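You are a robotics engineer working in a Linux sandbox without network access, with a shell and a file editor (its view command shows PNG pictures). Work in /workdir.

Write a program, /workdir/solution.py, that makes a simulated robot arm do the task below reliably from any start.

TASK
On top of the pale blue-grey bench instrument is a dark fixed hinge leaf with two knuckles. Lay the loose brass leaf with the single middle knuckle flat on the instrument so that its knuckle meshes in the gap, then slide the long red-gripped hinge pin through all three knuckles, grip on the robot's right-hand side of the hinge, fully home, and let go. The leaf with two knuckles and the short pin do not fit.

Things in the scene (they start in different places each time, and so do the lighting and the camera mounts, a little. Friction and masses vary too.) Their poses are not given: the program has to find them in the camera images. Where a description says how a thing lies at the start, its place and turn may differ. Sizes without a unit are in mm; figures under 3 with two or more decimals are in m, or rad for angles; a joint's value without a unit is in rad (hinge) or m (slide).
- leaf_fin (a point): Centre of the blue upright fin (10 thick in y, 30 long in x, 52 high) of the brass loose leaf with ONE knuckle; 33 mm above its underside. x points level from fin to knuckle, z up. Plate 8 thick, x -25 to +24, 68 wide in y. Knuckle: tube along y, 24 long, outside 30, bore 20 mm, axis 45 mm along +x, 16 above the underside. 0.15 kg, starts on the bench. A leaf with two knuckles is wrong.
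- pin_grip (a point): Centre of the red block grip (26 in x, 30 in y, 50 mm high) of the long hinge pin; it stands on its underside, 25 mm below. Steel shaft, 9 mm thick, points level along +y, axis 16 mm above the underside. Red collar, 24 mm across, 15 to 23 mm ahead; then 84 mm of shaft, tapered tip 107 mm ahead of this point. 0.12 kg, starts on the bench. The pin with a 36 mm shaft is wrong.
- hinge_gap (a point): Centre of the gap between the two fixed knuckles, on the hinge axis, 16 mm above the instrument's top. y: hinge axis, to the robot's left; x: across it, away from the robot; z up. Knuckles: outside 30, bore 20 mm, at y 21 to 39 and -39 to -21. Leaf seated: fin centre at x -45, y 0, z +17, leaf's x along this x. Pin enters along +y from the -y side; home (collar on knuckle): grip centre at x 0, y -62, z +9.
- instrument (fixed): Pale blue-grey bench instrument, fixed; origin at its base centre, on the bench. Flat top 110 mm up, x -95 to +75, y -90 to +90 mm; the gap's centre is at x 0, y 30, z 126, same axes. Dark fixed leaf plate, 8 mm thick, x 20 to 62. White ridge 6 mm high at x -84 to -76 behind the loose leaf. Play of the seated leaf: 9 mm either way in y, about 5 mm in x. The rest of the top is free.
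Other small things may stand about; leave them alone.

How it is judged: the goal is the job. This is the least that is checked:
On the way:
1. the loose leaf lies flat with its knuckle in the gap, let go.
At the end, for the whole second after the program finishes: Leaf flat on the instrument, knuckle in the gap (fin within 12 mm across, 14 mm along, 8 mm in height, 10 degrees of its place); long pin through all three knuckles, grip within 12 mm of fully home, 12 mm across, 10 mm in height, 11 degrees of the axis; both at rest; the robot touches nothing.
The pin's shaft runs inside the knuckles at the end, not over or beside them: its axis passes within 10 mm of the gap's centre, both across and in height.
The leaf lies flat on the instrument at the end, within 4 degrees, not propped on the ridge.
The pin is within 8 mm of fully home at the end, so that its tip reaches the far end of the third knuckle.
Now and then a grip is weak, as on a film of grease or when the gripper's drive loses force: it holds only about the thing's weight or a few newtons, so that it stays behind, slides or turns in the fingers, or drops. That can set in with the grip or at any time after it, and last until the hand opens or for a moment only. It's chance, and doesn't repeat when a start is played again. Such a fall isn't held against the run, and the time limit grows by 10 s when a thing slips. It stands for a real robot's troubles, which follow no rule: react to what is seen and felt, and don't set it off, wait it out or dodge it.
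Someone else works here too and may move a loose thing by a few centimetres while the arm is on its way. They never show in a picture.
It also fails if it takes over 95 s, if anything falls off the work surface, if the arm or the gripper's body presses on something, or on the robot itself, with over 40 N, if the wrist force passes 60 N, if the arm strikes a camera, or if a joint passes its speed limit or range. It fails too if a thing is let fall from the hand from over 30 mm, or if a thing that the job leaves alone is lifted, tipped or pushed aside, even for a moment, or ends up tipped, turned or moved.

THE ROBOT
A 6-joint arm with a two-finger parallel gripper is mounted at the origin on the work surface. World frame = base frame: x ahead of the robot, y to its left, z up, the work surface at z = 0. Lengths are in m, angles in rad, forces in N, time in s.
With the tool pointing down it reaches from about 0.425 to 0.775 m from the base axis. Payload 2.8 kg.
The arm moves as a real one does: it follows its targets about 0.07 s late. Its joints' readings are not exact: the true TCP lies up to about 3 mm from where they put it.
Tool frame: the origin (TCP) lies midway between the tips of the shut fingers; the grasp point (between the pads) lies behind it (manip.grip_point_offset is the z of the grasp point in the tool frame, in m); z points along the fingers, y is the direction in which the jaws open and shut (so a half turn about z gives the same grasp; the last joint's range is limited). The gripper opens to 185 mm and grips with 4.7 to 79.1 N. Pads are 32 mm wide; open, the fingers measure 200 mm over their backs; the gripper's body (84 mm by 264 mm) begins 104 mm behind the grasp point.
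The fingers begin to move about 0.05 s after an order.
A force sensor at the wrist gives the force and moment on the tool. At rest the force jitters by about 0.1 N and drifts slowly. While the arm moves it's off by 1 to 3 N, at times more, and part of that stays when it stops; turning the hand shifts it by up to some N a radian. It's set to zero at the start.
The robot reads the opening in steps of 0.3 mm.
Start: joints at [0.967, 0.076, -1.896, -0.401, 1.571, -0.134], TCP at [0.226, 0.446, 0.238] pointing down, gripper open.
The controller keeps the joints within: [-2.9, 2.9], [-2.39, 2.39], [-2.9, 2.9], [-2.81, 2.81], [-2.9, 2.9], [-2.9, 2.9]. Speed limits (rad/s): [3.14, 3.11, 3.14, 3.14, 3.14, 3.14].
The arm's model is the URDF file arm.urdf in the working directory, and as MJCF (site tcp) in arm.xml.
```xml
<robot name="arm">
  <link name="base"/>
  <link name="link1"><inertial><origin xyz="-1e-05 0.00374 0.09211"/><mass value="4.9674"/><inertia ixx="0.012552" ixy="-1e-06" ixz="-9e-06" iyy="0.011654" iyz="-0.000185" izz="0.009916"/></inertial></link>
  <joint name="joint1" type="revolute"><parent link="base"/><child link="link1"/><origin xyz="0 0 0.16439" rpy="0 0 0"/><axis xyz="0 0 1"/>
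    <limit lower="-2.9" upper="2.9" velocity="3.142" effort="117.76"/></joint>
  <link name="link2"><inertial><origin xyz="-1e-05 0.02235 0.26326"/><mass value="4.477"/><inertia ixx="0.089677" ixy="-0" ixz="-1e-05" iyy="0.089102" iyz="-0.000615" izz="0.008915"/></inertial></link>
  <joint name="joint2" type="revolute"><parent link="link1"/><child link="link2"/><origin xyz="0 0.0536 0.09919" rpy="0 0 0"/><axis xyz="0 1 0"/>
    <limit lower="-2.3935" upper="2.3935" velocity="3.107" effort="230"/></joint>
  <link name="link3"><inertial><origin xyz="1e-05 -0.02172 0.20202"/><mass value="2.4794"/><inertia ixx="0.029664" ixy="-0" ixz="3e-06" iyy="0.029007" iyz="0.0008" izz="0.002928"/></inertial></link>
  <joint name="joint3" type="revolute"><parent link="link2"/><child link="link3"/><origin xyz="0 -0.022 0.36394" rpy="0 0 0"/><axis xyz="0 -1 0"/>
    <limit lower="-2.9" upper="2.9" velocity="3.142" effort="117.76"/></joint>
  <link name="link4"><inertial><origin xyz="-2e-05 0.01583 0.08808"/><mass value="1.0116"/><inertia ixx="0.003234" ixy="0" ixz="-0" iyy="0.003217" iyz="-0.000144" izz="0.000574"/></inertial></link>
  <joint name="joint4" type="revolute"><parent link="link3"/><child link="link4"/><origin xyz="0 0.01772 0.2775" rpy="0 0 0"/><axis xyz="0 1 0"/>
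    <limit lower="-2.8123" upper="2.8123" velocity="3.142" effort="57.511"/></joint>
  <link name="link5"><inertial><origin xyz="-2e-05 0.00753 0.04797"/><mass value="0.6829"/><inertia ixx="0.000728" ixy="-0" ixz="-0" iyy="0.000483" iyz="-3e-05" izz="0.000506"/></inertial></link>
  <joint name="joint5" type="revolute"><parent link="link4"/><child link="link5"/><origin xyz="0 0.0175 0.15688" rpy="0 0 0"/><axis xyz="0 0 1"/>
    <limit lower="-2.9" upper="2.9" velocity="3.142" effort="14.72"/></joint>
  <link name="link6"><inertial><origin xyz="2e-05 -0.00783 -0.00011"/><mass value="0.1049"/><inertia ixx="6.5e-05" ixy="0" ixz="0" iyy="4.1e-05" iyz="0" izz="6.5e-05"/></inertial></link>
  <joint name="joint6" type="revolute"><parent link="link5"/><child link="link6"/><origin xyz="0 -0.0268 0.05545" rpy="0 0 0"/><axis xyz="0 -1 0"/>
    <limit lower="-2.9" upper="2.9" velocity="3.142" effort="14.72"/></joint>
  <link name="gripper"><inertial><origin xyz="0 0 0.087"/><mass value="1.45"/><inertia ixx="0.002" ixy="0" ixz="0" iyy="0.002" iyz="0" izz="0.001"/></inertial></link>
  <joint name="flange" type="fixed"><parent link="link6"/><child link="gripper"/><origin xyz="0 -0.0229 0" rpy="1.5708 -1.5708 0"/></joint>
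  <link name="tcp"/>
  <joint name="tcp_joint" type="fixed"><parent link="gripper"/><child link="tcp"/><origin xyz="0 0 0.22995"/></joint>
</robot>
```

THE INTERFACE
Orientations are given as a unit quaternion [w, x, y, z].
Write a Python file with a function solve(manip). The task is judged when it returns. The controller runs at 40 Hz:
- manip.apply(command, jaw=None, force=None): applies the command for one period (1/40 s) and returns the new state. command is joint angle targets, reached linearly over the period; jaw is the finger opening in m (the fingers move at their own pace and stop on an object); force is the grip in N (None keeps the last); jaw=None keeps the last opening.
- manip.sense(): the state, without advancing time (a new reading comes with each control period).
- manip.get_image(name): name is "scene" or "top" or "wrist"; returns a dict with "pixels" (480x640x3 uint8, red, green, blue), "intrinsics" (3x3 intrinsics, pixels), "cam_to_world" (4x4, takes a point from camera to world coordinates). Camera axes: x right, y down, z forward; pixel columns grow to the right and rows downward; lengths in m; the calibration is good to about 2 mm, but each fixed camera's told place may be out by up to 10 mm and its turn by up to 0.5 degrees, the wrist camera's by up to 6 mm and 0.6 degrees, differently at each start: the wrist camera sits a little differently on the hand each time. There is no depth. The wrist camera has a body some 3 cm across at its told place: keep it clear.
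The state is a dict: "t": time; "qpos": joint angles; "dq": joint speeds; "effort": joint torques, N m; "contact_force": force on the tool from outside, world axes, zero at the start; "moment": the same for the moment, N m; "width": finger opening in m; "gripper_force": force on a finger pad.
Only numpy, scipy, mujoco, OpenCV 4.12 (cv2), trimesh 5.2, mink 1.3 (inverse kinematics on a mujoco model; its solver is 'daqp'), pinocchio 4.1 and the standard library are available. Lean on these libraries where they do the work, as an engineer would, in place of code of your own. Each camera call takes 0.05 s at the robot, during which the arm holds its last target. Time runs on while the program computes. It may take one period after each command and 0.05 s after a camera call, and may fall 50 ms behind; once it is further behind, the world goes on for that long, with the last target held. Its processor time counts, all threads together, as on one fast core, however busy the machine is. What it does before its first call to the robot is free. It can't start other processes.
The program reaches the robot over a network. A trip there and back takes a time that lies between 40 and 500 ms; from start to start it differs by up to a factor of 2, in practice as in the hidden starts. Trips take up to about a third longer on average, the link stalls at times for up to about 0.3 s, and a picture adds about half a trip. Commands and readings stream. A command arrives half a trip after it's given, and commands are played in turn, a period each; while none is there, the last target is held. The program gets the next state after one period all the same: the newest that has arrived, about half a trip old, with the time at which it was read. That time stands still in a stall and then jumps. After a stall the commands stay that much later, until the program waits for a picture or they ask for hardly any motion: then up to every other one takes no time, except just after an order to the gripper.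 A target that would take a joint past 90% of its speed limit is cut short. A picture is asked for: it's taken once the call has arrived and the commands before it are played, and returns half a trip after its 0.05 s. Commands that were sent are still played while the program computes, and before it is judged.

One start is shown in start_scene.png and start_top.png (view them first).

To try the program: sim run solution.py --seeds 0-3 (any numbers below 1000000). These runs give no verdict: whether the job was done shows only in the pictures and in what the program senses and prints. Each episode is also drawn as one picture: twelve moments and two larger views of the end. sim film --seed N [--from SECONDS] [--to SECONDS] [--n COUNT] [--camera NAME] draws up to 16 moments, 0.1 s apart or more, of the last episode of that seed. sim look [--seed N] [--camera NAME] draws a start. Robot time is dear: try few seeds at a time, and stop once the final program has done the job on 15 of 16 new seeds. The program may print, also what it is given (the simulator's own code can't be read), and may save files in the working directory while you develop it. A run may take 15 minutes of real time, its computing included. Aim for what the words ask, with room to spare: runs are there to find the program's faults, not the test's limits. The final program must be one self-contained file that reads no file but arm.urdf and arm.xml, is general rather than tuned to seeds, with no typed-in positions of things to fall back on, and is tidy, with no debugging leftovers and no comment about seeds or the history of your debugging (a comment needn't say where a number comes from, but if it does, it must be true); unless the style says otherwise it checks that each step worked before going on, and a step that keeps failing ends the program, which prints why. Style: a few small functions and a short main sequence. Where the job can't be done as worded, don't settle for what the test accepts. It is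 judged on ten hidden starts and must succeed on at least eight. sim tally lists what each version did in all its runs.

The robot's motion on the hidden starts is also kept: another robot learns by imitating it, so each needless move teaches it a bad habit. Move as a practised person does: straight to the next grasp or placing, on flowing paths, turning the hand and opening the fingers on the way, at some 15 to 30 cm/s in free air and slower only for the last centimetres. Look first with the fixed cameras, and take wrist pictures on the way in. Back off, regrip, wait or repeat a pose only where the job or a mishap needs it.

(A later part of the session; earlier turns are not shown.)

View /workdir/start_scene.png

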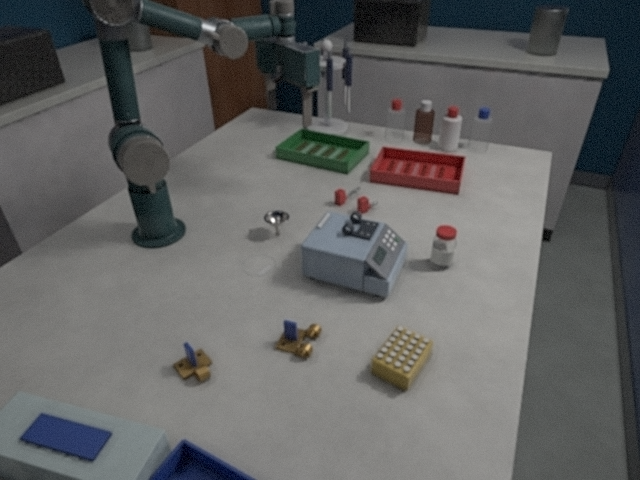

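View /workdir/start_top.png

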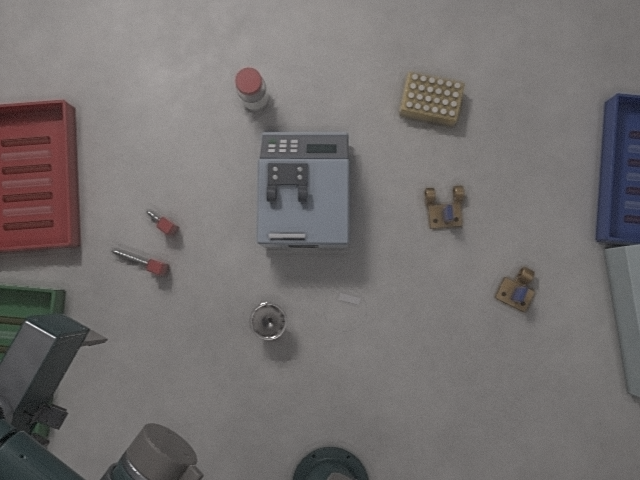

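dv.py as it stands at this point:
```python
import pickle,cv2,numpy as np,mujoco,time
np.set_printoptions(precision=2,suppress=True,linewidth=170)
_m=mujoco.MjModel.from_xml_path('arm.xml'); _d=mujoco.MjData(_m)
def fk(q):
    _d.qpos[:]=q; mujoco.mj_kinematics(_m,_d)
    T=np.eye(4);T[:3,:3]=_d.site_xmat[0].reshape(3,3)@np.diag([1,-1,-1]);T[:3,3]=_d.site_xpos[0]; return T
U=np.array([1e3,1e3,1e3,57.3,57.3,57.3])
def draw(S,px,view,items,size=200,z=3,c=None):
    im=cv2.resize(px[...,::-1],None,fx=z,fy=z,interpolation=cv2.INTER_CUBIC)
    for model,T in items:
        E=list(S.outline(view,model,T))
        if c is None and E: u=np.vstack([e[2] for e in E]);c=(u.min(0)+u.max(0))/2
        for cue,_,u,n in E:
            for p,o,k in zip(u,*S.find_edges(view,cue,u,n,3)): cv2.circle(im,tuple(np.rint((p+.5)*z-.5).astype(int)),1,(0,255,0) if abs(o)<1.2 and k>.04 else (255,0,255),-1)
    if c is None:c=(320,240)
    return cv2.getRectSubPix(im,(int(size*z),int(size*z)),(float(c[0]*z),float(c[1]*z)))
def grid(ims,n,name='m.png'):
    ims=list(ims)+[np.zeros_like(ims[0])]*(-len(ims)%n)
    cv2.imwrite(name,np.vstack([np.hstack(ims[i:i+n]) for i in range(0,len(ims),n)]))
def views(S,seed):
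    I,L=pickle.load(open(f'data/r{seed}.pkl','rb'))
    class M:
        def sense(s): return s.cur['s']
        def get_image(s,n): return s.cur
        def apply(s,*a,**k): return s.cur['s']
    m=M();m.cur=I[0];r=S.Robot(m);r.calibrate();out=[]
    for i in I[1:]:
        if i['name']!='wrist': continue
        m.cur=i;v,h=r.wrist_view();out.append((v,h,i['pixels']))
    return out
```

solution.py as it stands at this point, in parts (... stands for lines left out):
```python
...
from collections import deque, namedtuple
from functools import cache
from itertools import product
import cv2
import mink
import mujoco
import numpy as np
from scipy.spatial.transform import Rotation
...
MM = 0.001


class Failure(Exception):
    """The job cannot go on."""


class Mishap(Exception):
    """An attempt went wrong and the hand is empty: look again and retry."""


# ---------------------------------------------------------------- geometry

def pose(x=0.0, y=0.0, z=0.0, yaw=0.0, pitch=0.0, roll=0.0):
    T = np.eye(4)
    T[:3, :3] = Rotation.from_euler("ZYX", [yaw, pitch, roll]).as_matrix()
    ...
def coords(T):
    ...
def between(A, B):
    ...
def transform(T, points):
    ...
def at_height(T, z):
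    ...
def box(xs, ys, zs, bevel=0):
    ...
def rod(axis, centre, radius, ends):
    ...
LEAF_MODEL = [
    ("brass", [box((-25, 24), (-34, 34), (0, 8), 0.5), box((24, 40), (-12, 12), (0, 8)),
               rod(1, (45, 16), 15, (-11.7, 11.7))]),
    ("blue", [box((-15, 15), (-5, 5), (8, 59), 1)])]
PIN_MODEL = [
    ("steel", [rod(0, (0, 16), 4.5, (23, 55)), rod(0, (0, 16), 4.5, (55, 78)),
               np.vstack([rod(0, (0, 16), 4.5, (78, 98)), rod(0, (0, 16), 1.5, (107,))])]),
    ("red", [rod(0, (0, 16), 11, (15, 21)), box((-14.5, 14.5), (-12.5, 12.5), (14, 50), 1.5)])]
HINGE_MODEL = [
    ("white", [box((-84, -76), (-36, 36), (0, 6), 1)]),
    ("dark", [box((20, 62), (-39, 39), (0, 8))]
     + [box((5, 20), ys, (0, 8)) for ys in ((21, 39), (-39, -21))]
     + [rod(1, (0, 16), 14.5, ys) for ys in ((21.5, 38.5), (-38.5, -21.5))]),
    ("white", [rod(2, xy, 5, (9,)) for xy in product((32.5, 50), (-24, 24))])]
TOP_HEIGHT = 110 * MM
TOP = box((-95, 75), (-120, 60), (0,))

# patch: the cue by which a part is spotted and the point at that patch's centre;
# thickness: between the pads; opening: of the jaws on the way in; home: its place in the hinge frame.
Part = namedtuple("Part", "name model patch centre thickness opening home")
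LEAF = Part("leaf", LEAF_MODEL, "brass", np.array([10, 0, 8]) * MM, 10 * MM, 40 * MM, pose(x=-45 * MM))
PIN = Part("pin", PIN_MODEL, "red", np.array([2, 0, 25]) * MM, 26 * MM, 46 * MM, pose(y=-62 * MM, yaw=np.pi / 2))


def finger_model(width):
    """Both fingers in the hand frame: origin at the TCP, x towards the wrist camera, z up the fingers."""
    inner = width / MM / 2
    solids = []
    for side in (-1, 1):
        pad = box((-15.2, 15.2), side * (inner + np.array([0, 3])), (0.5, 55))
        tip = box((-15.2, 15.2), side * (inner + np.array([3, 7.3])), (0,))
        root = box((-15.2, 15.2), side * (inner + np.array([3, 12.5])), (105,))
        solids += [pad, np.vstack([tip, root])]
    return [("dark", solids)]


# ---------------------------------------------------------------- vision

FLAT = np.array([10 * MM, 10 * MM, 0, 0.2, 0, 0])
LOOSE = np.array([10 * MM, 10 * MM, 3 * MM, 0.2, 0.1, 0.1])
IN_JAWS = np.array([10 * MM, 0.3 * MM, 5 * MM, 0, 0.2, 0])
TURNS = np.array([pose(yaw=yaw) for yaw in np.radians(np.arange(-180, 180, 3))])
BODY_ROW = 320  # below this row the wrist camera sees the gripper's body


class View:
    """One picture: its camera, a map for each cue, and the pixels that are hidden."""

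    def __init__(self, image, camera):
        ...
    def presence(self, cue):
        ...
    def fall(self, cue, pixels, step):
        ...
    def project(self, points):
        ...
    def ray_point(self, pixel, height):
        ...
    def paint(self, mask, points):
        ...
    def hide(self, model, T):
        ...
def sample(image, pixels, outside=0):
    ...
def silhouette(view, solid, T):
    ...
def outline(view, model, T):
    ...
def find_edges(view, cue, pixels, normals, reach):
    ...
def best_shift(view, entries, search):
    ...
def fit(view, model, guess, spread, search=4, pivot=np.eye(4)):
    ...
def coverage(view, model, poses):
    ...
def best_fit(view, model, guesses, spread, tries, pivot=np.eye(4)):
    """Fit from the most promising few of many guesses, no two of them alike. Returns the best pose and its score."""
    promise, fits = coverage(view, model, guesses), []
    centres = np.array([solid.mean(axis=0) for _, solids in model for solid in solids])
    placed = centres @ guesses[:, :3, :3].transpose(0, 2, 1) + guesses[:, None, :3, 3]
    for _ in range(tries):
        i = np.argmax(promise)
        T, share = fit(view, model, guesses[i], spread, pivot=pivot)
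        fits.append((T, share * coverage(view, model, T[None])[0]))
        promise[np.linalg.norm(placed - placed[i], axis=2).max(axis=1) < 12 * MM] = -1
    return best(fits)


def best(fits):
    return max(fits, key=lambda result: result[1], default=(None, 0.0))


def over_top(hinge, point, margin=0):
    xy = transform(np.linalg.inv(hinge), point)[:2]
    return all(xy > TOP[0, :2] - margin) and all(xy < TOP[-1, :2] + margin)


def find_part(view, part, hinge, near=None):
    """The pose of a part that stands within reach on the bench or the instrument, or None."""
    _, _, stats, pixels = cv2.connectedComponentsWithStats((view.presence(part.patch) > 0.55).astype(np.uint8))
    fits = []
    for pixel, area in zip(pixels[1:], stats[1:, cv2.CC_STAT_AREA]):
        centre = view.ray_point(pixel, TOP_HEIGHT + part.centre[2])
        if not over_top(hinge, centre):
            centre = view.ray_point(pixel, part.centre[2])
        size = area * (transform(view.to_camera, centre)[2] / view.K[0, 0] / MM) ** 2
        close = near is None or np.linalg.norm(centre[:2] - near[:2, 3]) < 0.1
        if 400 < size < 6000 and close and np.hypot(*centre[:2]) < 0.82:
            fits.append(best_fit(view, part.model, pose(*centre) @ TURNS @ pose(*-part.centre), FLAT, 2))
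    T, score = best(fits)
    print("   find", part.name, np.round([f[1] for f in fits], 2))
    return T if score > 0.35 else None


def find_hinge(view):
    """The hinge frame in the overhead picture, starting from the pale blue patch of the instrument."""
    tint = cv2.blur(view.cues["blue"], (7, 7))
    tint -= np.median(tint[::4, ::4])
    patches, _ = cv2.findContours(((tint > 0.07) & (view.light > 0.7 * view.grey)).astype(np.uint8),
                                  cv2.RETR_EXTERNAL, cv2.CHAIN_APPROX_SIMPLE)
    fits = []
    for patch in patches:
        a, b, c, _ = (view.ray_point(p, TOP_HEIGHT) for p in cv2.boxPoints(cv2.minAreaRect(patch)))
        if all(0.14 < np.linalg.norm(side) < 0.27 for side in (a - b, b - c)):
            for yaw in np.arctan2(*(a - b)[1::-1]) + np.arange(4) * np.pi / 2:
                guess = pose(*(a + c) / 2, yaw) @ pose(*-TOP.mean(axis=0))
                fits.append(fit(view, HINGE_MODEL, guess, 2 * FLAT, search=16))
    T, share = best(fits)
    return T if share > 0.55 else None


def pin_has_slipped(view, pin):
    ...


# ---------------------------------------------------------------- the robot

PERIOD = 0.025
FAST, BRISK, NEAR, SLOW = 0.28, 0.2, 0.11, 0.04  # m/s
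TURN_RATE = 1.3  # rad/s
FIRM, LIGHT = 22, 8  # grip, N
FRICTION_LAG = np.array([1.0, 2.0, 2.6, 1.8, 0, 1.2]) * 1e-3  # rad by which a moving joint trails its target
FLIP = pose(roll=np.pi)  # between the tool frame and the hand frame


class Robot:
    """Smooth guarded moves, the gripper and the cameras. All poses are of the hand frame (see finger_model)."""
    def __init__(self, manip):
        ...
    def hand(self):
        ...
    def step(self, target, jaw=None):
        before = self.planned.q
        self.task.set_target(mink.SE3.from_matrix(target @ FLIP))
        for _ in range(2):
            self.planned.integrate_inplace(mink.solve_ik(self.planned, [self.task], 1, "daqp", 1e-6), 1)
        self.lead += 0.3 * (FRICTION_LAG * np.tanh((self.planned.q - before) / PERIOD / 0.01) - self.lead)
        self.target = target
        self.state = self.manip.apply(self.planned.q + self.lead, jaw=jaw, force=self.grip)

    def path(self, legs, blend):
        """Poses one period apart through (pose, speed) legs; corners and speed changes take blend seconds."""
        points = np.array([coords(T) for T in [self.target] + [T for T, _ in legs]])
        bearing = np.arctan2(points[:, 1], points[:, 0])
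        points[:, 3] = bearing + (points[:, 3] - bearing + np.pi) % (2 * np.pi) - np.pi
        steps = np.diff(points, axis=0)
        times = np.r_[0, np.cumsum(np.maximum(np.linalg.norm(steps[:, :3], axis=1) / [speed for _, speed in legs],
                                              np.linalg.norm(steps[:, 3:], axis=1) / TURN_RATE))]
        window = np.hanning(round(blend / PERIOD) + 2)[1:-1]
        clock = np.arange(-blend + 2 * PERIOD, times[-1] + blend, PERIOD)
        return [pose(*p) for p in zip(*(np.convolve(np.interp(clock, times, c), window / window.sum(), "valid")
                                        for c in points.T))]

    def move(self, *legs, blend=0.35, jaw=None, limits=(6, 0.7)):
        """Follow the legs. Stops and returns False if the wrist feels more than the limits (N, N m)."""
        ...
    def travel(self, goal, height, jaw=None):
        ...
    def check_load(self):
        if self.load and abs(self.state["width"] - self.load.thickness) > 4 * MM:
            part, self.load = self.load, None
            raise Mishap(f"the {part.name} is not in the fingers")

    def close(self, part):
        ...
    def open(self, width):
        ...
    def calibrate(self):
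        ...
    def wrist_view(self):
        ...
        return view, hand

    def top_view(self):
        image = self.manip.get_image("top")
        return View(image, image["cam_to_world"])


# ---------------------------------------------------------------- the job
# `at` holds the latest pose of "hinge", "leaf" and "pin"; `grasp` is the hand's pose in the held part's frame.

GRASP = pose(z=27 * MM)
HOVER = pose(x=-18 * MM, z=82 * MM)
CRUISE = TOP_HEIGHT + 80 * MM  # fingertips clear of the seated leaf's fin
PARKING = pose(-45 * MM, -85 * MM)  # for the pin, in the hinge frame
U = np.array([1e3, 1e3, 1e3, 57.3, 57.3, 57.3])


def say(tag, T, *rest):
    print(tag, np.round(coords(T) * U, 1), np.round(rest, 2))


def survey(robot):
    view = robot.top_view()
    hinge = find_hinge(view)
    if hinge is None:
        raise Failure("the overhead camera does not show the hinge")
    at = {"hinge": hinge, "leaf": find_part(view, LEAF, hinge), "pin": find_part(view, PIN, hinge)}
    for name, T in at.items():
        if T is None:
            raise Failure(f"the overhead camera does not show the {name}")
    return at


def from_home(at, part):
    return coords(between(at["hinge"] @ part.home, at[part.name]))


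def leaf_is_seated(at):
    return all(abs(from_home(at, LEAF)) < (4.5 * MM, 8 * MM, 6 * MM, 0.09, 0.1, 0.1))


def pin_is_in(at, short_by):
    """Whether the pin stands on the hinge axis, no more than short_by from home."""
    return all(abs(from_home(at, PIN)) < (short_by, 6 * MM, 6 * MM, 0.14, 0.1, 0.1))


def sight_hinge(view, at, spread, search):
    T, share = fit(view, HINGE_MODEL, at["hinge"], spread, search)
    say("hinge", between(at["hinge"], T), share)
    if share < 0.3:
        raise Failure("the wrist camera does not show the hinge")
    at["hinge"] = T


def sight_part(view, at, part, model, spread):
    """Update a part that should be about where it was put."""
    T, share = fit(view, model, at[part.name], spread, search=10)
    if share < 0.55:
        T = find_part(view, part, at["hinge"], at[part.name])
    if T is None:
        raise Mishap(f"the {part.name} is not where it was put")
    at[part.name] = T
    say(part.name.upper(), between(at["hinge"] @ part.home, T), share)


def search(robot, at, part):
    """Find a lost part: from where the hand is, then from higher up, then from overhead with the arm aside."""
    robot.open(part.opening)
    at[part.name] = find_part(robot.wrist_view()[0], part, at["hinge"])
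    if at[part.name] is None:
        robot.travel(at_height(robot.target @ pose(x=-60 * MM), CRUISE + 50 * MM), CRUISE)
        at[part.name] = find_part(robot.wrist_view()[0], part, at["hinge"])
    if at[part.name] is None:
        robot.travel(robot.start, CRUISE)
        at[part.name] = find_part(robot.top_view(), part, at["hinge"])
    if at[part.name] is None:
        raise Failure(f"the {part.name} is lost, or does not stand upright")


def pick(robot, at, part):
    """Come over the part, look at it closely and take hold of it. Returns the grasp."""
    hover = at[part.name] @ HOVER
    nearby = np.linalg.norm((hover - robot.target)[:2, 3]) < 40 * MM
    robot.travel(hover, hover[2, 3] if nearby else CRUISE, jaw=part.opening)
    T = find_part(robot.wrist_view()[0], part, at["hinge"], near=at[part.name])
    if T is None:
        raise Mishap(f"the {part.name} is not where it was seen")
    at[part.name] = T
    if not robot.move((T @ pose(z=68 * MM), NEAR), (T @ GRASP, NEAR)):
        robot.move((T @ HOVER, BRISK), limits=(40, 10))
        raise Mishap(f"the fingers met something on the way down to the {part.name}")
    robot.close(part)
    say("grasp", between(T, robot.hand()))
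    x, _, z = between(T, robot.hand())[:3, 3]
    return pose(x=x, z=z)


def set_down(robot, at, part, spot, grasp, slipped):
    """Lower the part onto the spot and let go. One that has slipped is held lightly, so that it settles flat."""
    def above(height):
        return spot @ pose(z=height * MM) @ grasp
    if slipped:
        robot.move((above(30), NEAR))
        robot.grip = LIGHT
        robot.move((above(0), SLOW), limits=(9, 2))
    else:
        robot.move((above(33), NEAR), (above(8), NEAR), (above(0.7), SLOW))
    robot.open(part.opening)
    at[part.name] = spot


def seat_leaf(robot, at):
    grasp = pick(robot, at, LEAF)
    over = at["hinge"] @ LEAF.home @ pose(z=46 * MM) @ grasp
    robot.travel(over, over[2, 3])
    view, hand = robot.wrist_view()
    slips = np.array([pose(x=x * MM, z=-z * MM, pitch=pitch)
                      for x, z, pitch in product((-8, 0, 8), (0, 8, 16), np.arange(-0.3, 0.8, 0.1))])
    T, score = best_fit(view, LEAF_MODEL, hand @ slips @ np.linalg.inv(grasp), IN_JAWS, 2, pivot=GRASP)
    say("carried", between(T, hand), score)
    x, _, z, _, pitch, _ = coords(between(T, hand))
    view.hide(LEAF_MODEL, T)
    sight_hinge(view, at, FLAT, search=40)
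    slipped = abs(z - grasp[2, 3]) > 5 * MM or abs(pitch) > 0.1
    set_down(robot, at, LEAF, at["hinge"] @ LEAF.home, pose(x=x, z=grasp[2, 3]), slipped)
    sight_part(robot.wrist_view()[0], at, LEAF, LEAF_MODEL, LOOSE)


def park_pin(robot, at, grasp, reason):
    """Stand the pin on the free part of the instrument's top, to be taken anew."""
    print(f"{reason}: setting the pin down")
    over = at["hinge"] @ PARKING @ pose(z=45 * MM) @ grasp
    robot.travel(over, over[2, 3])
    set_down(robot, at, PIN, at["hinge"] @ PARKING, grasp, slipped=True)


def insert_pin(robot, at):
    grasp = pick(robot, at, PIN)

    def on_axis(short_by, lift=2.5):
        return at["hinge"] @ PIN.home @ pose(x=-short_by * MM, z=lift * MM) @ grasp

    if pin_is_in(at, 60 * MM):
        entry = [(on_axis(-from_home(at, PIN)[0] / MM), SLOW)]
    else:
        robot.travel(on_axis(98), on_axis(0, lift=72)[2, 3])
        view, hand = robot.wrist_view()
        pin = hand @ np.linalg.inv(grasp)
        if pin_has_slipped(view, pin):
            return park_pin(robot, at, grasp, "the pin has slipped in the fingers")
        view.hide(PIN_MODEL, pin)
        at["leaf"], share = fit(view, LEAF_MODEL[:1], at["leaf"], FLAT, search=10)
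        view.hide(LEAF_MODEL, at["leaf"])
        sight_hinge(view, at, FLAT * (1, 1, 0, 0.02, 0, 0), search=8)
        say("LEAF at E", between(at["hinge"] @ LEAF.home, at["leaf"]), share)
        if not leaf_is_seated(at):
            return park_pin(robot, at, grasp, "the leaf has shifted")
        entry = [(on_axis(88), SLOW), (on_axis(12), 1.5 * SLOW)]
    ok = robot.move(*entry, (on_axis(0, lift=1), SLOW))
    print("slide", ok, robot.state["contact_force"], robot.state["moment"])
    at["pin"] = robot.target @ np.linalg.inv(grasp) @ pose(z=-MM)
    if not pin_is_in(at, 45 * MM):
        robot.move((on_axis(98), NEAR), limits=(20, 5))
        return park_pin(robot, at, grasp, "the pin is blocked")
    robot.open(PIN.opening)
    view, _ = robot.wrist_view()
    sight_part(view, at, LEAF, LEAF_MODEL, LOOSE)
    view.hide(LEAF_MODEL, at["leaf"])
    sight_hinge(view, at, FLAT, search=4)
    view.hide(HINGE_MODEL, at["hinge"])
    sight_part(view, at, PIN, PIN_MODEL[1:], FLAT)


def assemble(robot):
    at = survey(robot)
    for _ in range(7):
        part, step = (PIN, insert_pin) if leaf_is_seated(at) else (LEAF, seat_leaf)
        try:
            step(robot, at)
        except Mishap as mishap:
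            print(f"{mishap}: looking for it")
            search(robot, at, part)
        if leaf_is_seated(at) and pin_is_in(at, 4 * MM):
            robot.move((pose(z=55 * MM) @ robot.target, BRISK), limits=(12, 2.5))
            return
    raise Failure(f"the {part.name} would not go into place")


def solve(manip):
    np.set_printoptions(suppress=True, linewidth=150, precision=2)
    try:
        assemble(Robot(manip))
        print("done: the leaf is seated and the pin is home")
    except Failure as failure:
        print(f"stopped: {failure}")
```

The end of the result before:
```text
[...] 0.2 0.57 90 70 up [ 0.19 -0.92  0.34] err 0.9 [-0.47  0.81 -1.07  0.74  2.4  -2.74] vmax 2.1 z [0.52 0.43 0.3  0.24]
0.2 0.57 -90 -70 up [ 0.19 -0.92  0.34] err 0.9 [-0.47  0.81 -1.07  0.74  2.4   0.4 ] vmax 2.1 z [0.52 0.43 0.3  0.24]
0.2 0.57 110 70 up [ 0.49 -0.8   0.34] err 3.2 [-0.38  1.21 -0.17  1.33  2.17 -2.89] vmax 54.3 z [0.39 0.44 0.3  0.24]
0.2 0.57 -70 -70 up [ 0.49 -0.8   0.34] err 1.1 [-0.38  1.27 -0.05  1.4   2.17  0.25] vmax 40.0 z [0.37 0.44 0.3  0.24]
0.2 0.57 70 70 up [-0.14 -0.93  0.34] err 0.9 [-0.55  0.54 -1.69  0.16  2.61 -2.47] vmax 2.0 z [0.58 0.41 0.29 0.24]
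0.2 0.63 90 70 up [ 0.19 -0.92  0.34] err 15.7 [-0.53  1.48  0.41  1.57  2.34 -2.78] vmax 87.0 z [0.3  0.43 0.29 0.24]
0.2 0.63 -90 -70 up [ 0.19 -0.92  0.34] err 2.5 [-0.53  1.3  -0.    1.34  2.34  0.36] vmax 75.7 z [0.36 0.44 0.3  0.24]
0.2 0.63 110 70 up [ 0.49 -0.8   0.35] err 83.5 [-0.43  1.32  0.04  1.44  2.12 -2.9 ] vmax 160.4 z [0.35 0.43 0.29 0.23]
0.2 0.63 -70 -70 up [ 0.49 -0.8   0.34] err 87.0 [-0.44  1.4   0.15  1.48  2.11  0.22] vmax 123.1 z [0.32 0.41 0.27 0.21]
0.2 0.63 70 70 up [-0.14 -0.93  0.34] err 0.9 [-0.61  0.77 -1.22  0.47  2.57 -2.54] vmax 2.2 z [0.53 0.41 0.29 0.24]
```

```bash
cd /workdir; python3 - <<'E'
s=open('head.py').read()
def rep(a,b):
    global s
    assert s.count(a)==1,(a,s.count(a))
    s=s.replace(a,b)
rep('''    """An attempt went wrong and the hand is empty: look again and retry."""
''','''    """An attempt went wrong and the hand is empty: the part has to be found again."""

    def __init__(self, part, what):
        super().__init__(f"the {part.name} {what}")
        self.name = part.name
''')
a=s.index('# patch: the cue');b=s.index('def finger_model')
s=s[:a]+'''# patch: the cue by which a part is spotted; centre: the point at that patch's middle; height: of the fingertips
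# when they hold it; thickness: between the pads; home: its place in the hinge frame;
# body: for a part that has fallen over, its usual frame in the frame of its lying model.
Part = namedtuple("Part", "name model patch centre height thickness opening home body", defaults=[None, None])
LEAF = Part("leaf", LEAF_MODEL, "brass", np.array([10, 0, 8]) * MM, 27 * MM, 10 * MM, 40 * MM, pose(x=-45 * MM))
PIN = Part("pin", PIN_MODEL, "red", np.array([2, 0, 25]) * MM, 27 * MM, 26 * MM, 46 * MM,
           pose(y=-62 * MM, yaw=np.pi / 2))


def vertices(model):
    return np.vstack([solid for _, solids in model for solid in solids])


def fallen(part, model, roll, handle, height, thickness):
    """The part rolled onto its side, with its origin under the handle and the jaws along its length."""
    body = pose(yaw=np.copysign(np.pi / 2, roll), roll=roll)
    body[:3, 3] = -np.r_[transform(body, np.array(handle) * MM)[:2], transform(body, vertices(model))[:, 2].min()]
    model = [(cue, [transform(body, solid) for solid in solids]) for cue, solids in model]
    return Part(part.name, model, part.patch, transform(body, part.centre), height * MM, thickness * MM,
                (thickness + 20) * MM, body=body)


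LYING_PIN_MODEL = [PIN_MODEL[0], ("red", [rod(0, (0, 16), 11, (15, 21)), box((-14.5, 14.5), (-13, 13), (0, 50), 1.5)])]
STANCES = {"leaf": [LEAF] + [fallen(LEAF, LEAF_MODEL[::-1], side * 2.09, (0, side * 28, 4), 48, 49) for side in (-1, 1)],
           "pin": [PIN] + [fallen(PIN, LYING_PIN_MODEL, side * np.pi / 2, (0, 0, 47), 7, 30) for side in (-1, 1)]}


'''+s[b:]
rep('''TOP = box((-95, 75), (-120, 60), (0,))
''','''TOP = box((-95, 75), (-120, 60), (0,))
HOUSING = box((-97, 130), (-122, 62), (-110, 0))  # with its front panel
HINGE_ROOM = [box((-15, 15), (-39, 39), (0, 31)), box((-65, -25), (-14, 14), (0, 59))]  # knuckles and seated fin
''')
a=s.index('def over_top');b=s.index('def find_hinge')
s=s[:a]+'''def find_part(view, part, hinge, near=None):
    """The best match for a part resting on the bench or the instrument within reach, and its score."""
    _, _, stats, pixels = cv2.connectedComponentsWithStats((view.presence(part.patch) > 0.55).astype(np.uint8))
    fits = []
    for pixel, area in zip(pixels[1:], stats[1:, cv2.CC_STAT_AREA]):
        centre = view.ray_point(pixel, TOP_HEIGHT + part.centre[2])
        if not inside(TOP[:, :2], transform(np.linalg.inv(hinge), centre)[:2]):
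            centre = view.ray_point(pixel, part.centre[2])
        size = area * (transform(view.to_camera, centre)[2] / view.K[0, 0] / MM) ** 2
        close = near is None or np.linalg.norm(centre[:2] - near[:2, 3]) < 0.1
        if 400 < size < 6000 and close and np.hypot(*centre[:2]) < 0.82:
            fits.append(best_fit(view, part.model, pose(*centre) @ TURNS @ pose(*-part.centre), FLAT, 2))
    print("   find", part.name, np.round([f[1] for f in fits], 2))
    return best(fits)


'''+s[b:]
rep('''def rod(''','''def inside(corners, points, margin=0):
    """Whether any of the points is within margin of the box that the corners span."""
    return np.all((points > corners.min(axis=0) - margin) & (points < corners.max(axis=0) + margin), axis=-1).any()


def rod(''')
rep('''    T, share = best(fits)
    return T if share > 0.55 else None''','''    return best(fits)''')
rep('''    """The hinge frame in the overhead picture, starting''','''    """The hinge frame in the overhead picture and its score, starting''')
rep("BODY_ROW = 320","FOUND = 0.35  # the least score at which a thing counts as seen\nBODY_ROW = 320")
open('head.py','w').write(s)

s=open('tail.py').read()
rep('''        self.lead += 0.3''','''        if abs(self.planned.q - before).max() > TOP_JOINT_SPEED * PERIOD:
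            raise Failure("the move is beyond the arm's reach")
        self.lead += 0.3''')
rep('''FIRM, LIGHT''','''TOP_JOINT_SPEED = 2.8  # rad/s
WRIST_RANGE = 2.82  # rad by which the hand can turn away from pointing outwards
INNER_REACH = 0.42  # m from the base axis
FIRM, LIGHT''')
rep('''        points[:, 3] = bearing + (points[:, 3] - bearing + np.pi) % (2 * np.pi) - np.pi
''','''        turn = (points[:, 3] - bearing + np.pi) % (2 * np.pi) - np.pi
        points[:, 3] = bearing + np.clip(turn, -WRIST_RANGE, WRIST_RANGE)
''')
rep('''        steps = np.diff(points, axis=0)
        times = np.r_[0, np.cumsum(np.maximum(np.linalg.norm(steps[:, :3], axis=1) / [speed for _, speed in legs],
                                              np.linalg.norm(steps[:, 3:], axis=1) / TURN_RATE))]
        window = np.hanning(round(blend / PERIOD) + 2)[1:-1]
        clock = np.arange(-blend + 2 * PERIOD, times[-1] + blend, PERIOD)
        return [pose(*p) for p in zip(*(np.convolve(np.interp(clock, times, c), window / window.sum(), "valid")
                                        for c in points.T))]
''','''        steps = np.diff(points, axis=0)
        times = np.r_[0, np.cumsum(np.maximum(np.linalg.norm(steps[:, :3], axis=1) / [speed for _, speed in legs],
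                                              np.linalg.norm(steps[:, 3:], axis=1) / TURN_RATE))]
        clock = np.arange(-blend + 2 * PERIOD, times[-1] + blend, PERIOD)
        track = np.array([np.interp(clock, times, column) for column in points.T])
        nearest = min(INNER_REACH, np.hypot(points[:, 0], points[:, 1]).min())
        track[:2] *= np.maximum(1, nearest / np.hypot(*track[:2]))  # swing round the base, not past it
        window = np.hanning(round(blend / PERIOD) + 2)[1:-1]
        return [pose(*p) for p in zip(*(np.convolve(row, window / window.sum(), "valid") for row in track))]
''')
rep('''raise Mishap(f"the {part.name} is not in the fingers")''','''raise Mishap(part, "is not in the fingers")''')
a=s.index('# ---------------------------------------------------------------- the job')
s=s[:a]+'''# ---------------------------------------------------------------- the job
# `at` holds the latest pose of "hinge", "leaf" and "pin"; `grasp` is the hand's pose in the held part's frame.

CRUISE = TOP_HEIGHT + 80 * MM  # fingertips clear of the seated leaf's fin
PARKING = pose(-45 * MM, -82 * MM)  # the free part of the instrument's top, in the hinge frame
U = np.array([1e3, 1e3, 1e3, 57.3, 57.3, 57.3])


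def say(tag, T, *rest):
    print(tag, np.round(coords(T) * U, 1), np.round(rest, 2))


def survey(robot):
    """Find the hinge and both parts with the overhead camera."""
    view, at = robot.top_view(), {}
    for name in ("hinge", "leaf", "pin"):
        at[name], score = find_part(view, STANCES[name][0], at["hinge"]) if at else find_hinge(view)
        if score < FOUND:
            raise Failure(f"the overhead camera does not show the {name}")
    return at


def from_home(at, part):
    return coords(between(at["hinge"] @ part.home, at[part.name]))


def leaf_is_seated(at):
    return all(abs(from_home(at, LEAF)) < (4.5 * MM, 8 * MM, 6 * MM, 0.09, 0.1, 0.1))


def pin_is_in(at, short_by):
    """Whether the pin stands on the hinge axis, no more than short_by from home."""
    return all(abs(from_home(at, PIN)) < (short_by, 6 * MM, 6 * MM, 0.14, 0.1, 0.1))


def sight_hinge(view, at, spread, search):
    T, share = fit(view, HINGE_MODEL, at["hinge"], spread, search)
    say("hinge", between(at["hinge"], T), share)
    if share < FOUND:
        raise Failure("the wrist camera does not show the hinge")
    at["hinge"] = T


def sight_part(view, at, part, model, spread):
    """Update a part that should be about where it was put."""
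    at[part.name], share = fit(view, model, at[part.name], spread, search=10)
    say(part.name.upper(), between(at["hinge"] @ part.home, at[part.name]), share)
    if share < 0.55:
        raise Mishap(part, "is not where it was put")


def has_room(at, part, hand):
    """Whether the open hand at this pose is clear of the instrument and the hinge."""
    hand = between(at["hinge"], hand)
    across = np.linspace(-1, 1, 21)
    fingers = box((-16, 0, 16), across * (part.opening / MM / 2 + 12), (0,))
    body = box(42 * across, 132 * across, (115,))
    return not (inside(HOUSING, transform(hand, fingers), MM)
                or any(inside(solid, transform(hand, body), 4 * MM) for solid in HINGE_ROOM))


def pick(robot, at, part):
    """Come over the part, look at it closely and take hold of it. Returns the grasp."""
    clear = vertices(part.model)[:, 2].max() + 10 * MM
    hover = at[part.name] @ pose(x=-18 * MM, z=clear + 15 * MM)
    if not has_room(at, part._replace(opening=part.opening + 30 * MM), hover @ pose(x=-15 * MM)):
        hover = at_height(hover, max(hover[2, 3], TOP_HEIGHT + 15 * MM))
    nearby = np.linalg.norm((hover - robot.target)[:2, 3]) < 40 * MM
    robot.travel(hover, hover[2, 3] if nearby else CRUISE, jaw=part.opening)
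    T, score = find_part(robot.wrist_view()[0], part, at["hinge"], near=at[part.name])
    if score < FOUND:
        raise Mishap(part, "is not where it was seen")
    at[part.name] = T
    holds = (T @ pose(x=x * MM, z=part.height + z * MM) for x, z in product((0, 6, -6, 11, -11), (0, 5)))
    hold = next((hand for hand in holds if has_room(at, part, hand)), None)
    if hold is None:
        raise Failure(f"there is no room for the hand round the {part.name}")
    if not robot.move((at_height(hold, hover[2, 3] - 10 * MM), NEAR), (hold, NEAR)):
        robot.move((at_height(robot.target, hover[2, 3]), BRISK), limits=(40, 10))
        raise Mishap(part, "was not reached: the fingers met something")
    robot.close(part)
    say("grasp", between(T, robot.hand()))
    x, _, z = between(T, robot.hand())[:3, 3]
    return pose(x=x, z=z)


def set_down(robot, part, goal, gently):
    """Lower the hand to the goal and let go. A part that has slipped is held gently, so that it settles flat."""
    def above(height):
        return pose(z=height * MM) @ goal
    if gently:
        robot.move((at_height(goal, robot.target[2, 3]), NEAR), (above(30), NEAR))
        robot.grip = LIGHT
        robot.move((goal, SLOW), limits=(9, 2))
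    else:
        robot.move((above(40), NEAR), (above(8), NEAR), (above(0.7), SLOW))
    robot.open(part.opening)


def seat_leaf(robot, at):
    grasp = pick(robot, at, LEAF)
    over = at["hinge"] @ LEAF.home @ pose(z=60 * MM) @ grasp
    robot.travel(over, over[2, 3])
    view, hand = robot.wrist_view()
    slips = np.array([pose(x=x * MM, z=-z * MM, pitch=pitch) @ np.linalg.inv(grasp)
                      for x, z, pitch in product((-8, 0, 8), (0, 8, 16, 24), np.arange(-0.3, 0.8, 0.1))])
    leaf, score = best_fit(view, LEAF_MODEL, hand @ slips, IN_JAWS, 2, pivot=grasp)
    say("carried", between(leaf, hand), score)
    x, _, z, _, pitch, _ = coords(between(leaf, hand))
    slipped = abs(z - grasp[2, 3]) > 6 * MM or abs(pitch) > 0.1
    view.hide(LEAF_MODEL, leaf)
    sight_hinge(view, at, FLAT, search=40)
    at["leaf"] = at["hinge"] @ LEAF.home
    set_down(robot, LEAF, at["leaf"] @ pose(x=x, z=grasp[2, 3]), gently=slipped)
    sight_part(robot.wrist_view()[0], at, LEAF, LEAF_MODEL, LOOSE)


def park_pin(robot, at, grasp, reason):
    """Stand the pin on the instrument, to be taken anew."""
    print(f"{reason}: setting the pin down")
    at["pin"] = at["hinge"] @ PARKING
    over = at["pin"] @ pose(z=45 * MM) @ grasp
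    robot.travel(over, over[2, 3])
    set_down(robot, PIN, at["pin"] @ grasp, gently=True)


def on_axis(at, grasp, short_by, lift=2.5):
    """The hand's pose for the held pin to be short_by mm from home and lift mm off the instrument."""
    return at["hinge"] @ PIN.home @ pose(x=-short_by * MM, z=lift * MM) @ grasp


def line_up_pin(robot, at, grasp):
    """Bring the tip before the first knuckle and look again. Returns what stands in the way, if anything."""
    robot.travel(on_axis(at, grasp, 98), on_axis(at, grasp, 0, lift=72)[2, 3])
    view, hand = robot.wrist_view()
    pin = hand @ np.linalg.inv(grasp)
    if pin_has_slipped(view, pin):
        return "the pin has slipped in the fingers"
    view.hide(PIN_MODEL, pin)
    at["leaf"], share = fit(view, LEAF_MODEL[:1], at["leaf"], FLAT, search=16)
    view.hide(LEAF_MODEL, at["leaf"])
    sight_hinge(view, at, FLAT * (1, 1, 0, 0.02, 0, 0), search=8)
    say("LEAF at E", between(at["hinge"] @ LEAF.home, at["leaf"]), share)
    return None if leaf_is_seated(at) else "the leaf has shifted"


def slide_pin(robot, at, grasp):
    """Push the pin along the axis. Returns None if it got far enough to stand; otherwise draws it out again."""
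    if leaf_is_seated(at):
        short_by = -between(on_axis(at, grasp, 0), robot.target)[0, 3] / MM
        ok = robot.move((on_axis(at, grasp, 0.9 * short_by), SLOW), (on_axis(at, grasp, 0.1 * short_by), 1.5 * SLOW),
                        (on_axis(at, grasp, 0, lift=1), SLOW))
        print("slide", ok, robot.state["contact_force"], robot.state["moment"])
        at["pin"] = at_height(robot.target @ np.linalg.inv(grasp), TOP_HEIGHT)
        if pin_is_in(at, 45 * MM):
            return None
    robot.move((on_axis(at, grasp, 98), NEAR), limits=(20, 5))
    return "the pin's way is blocked"


def insert_pin(robot, at):
    grasp = pick(robot, at, PIN)
    trouble = None if pin_is_in(at, 68 * MM) else line_up_pin(robot, at, grasp)
    trouble = trouble or slide_pin(robot, at, grasp)
    if trouble:
        return park_pin(robot, at, grasp, trouble)
    robot.open(PIN.opening)
    view, _ = robot.wrist_view()
    sight_part(view, at, LEAF, LEAF_MODEL, LOOSE)
    view.hide(LEAF_MODEL, at["leaf"])
    sight_hinge(view, at, FLAT, search=4)
    view.hide(HINGE_MODEL, at["hinge"])
    sight_part(view, at, PIN, PIN_MODEL[1:], FLAT)


def stand_up(robot, at, part):
    """Take a fallen part, tilt it most of the way up over the instrument's free top and let it settle there."""
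    grasp = pick(robot, at, part)
    level, tilted = pose(yaw=1.3), pose(yaw=1.3, pitch=-1.22)  # from the robot's right, where the arm can reach
    spot = (at["hinge"] @ PARKING)[:3, 3]
    tilted[:3, 3] = spot - np.r_[transform(tilted, part.centre)[:2], transform(tilted, vertices(part.model))[:, 2].min()]
    level[:3, 3] = (tilted @ grasp)[:3, 3] + (0, 0, 75 * MM)
    robot.travel(level, level[2, 3])
    robot.move((pose(z=50 * MM) @ tilted @ grasp, FAST), limits=(12, 2.5))
    set_down(robot, part, tilted @ grasp, gently=False)
    robot.move((robot.target @ pose(z=40 * MM), BRISK), (at_height(level, CRUISE + 20 * MM), FAST), limits=(12, 2.5))
    at[part.name] = pose(*spot, yaw=coords(tilted @ part.body)[3])


def recover(robot, at, name):
    """Find a lost part, from here, from higher up or from overhead, and stand it up if it has fallen over."""
    robot.open(STANCES[name][0].opening)
    higher = at_height(robot.target @ pose(x=-60 * MM), CRUISE + 50 * MM)
    for lookout in (None, higher, robot.start):
        if lookout is not None:
            robot.travel(lookout, CRUISE)
        view = robot.top_view() if lookout is robot.start else robot.wrist_view()[0]
        at[name], score, stance = best([find_part(view, stance, at["hinge"]) + (stance,) for stance in STANCES[name]])
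        if score > FOUND:
            return stance.body is None or stand_up(robot, at, stance)
    raise Failure(f"the {name} is lost, or lies so that it cannot be taken")


def assemble(robot):
    at, lost = survey(robot), None
    for _ in range(7):
        try:
            if lost:
                recover(robot, at, lost)
            if not (leaf_is_seated(at) and pin_is_in(at, 4 * MM)):
                (insert_pin if leaf_is_seated(at) or pin_is_in(at, 68 * MM) else seat_leaf)(robot, at)
            lost = None
        except Mishap as mishap:
            print(f"{mishap}: looking for it")
            lost = mishap.name
        if not lost and leaf_is_seated(at) and pin_is_in(at, 4 * MM):
            robot.move((pose(z=55 * MM) @ robot.target, BRISK), limits=(12, 2.5))
            return
    raise Failure("the hinge is still not together after several tries")


def solve(manip):
    np.set_printoptions(suppress=True, linewidth=150, precision=2)
    try:
        assemble(Robot(manip))
        print("done: the leaf is seated and the pin is home")
    except Failure as failure:
        print(f"stopped: {failure}")
'''
open('tail.py','w').write(s)
E
cat head.py tail.py > solution.py
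cat >> dv.py <<'E'
def views(S,seed):
    I,L=pickle.load(open(f'data/r{seed}.pkl','rb'))
    class M:
        def sense(s): return s.cur['s']
        def get_image(s,n): return s.cur
        def apply(s,*a,**k): return s.cur['s']
    m=M();m.cur=I[0];r=S.Robot(m);out=[]
    for i in I:
        m.cur=i
        if i['name']=='wrist': v,h=r.wrist_view()
        else: v,h=r.top_view(),None
        out.append((v,h,i['pixels']))
    return out
E
cat > t9.py <<'E'
from dv import *
import solution as S
from solution import *
ims=[]
for seed,name,ks in((11,'leaf',(4,5,6)),(12,'leaf',(3,4,5)),(13,'pin',(6,7,8)),(1,'leaf',(1,2)),(1,'pin',(1,6)),(3,'pin',(1,6))):
    V=views(S,seed);G,_=find_hinge(V[1][0])
    for k in ks:
        v,h,px=V[k];print(seed,k);t=time.time()
        T,sc,st=best([find_part(v,s,G)+(s,) for s in STANCES[name]]);print(coords(T)*U,time.time()-t)
        ims.append(draw(S,px,v,[(st.model,T)],size=160,z=2.4)[:380,:380])
grid(ims,5)
E
python3 t9.py
```

View /workdir/m.png

```text
11 4
   find leaf [0.11]
   find leaf [0.56]
   find leaf [0.14]
[547.4   70.03 110.    12.97   0.     0.  ] 0.04499173164367676
11 5
   find leaf [0.05]
   find leaf [0.61]
   find leaf [0.17]
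[547.46  69.48 110.    13.83   0.     0.  ] 0.05369210243225098
11 6
   find leaf [0.28 0.02]
   find leaf [0.15 0.6 ]
   find leaf [0.14 0.21]
[536.59  68.72 110.    14.34   0.     0.  ] 0.07953715324401855
12 3
   find leaf [0.21 0.15]
   find leaf [0.1  0.15]
   find leaf [0.1  0.73]
[ 501.24 -236.7     0.      4.8     0.      0.  ] 0.08207583427429199
12 4
   find leaf [0.27 0.04]
   find leaf [0.2 0.2]
   find leaf [0.09 0.77]
[ 500.94 -237.2     0.      5.08    0.      0.  ] 0.08569598197937012
12 5
   find leaf [0.3  0.16]
   find leaf [0.08 0.25]
   find leaf [0.07 0.61]
[ 498.79 -230.59    0.      2.42    0.      0.  ] 0.07385635375976562
13 6
   find pin [0.58 0.12]
   find pin [0.61 0.08]
   find pin [0.65 0.06]
[321.4  347.49   0.   -29.66   0.     0.  ] 0.09041237831115723
13 7
   find pin [0.6]
   find pin [0.25]
   find pin [0.86]
[318.97 349.7    0.   -26.69   0.     0.  ] 0.05084085464477539
13 8
   find pin [0.57]
   find pin [0.15]
   find pin [0.8]
[318.26 350.93   0.   -26.17   0.     0.  ] 0.05001688003540039
1 1
   find leaf [0.66 0.21]
   find leaf [0.08 0.1 ]
   find leaf [0.12 0.14]
[ 611.32 -193.55    0.     -5.31    0.      0.  ] 0.06887435913085938
1 2
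   find leaf [0.81]
   find leaf [0.11]
   find leaf [0.08]
[ 619.79 -207.81    0.     -4.92    0.      0.  ] 0.04182767868041992
1 1
   find pin [0.77 0.18]
   find pin [0.39 0.12]
   find pin [0.43 0.11]
[576.59 335.05  -0.    69.95   0.     0.  ] 0.08074116706848145
1 6
   find pin [0.8  0.08]
   find pin [0.25 0.08]
   find pin [0.26 0.1 ]
[583.21 322.28   0.    71.53   0.     0.  ] 0.08927440643310547
3 1
   find pin [0.74 0.18]
   find pin [0.43 0.09]
   find pin [0.33 0.08]
[582.13 265.87  -0.    85.13   0.     0.  ] 0.08354997634887695
3 6
   find pin [0.28 0.91]
   find pin [0.18 0.29]
   find pin [0.11 0.38]
[581.66 271.94   0.    80.76   0.     0.  ] 0.09624242782592773
```

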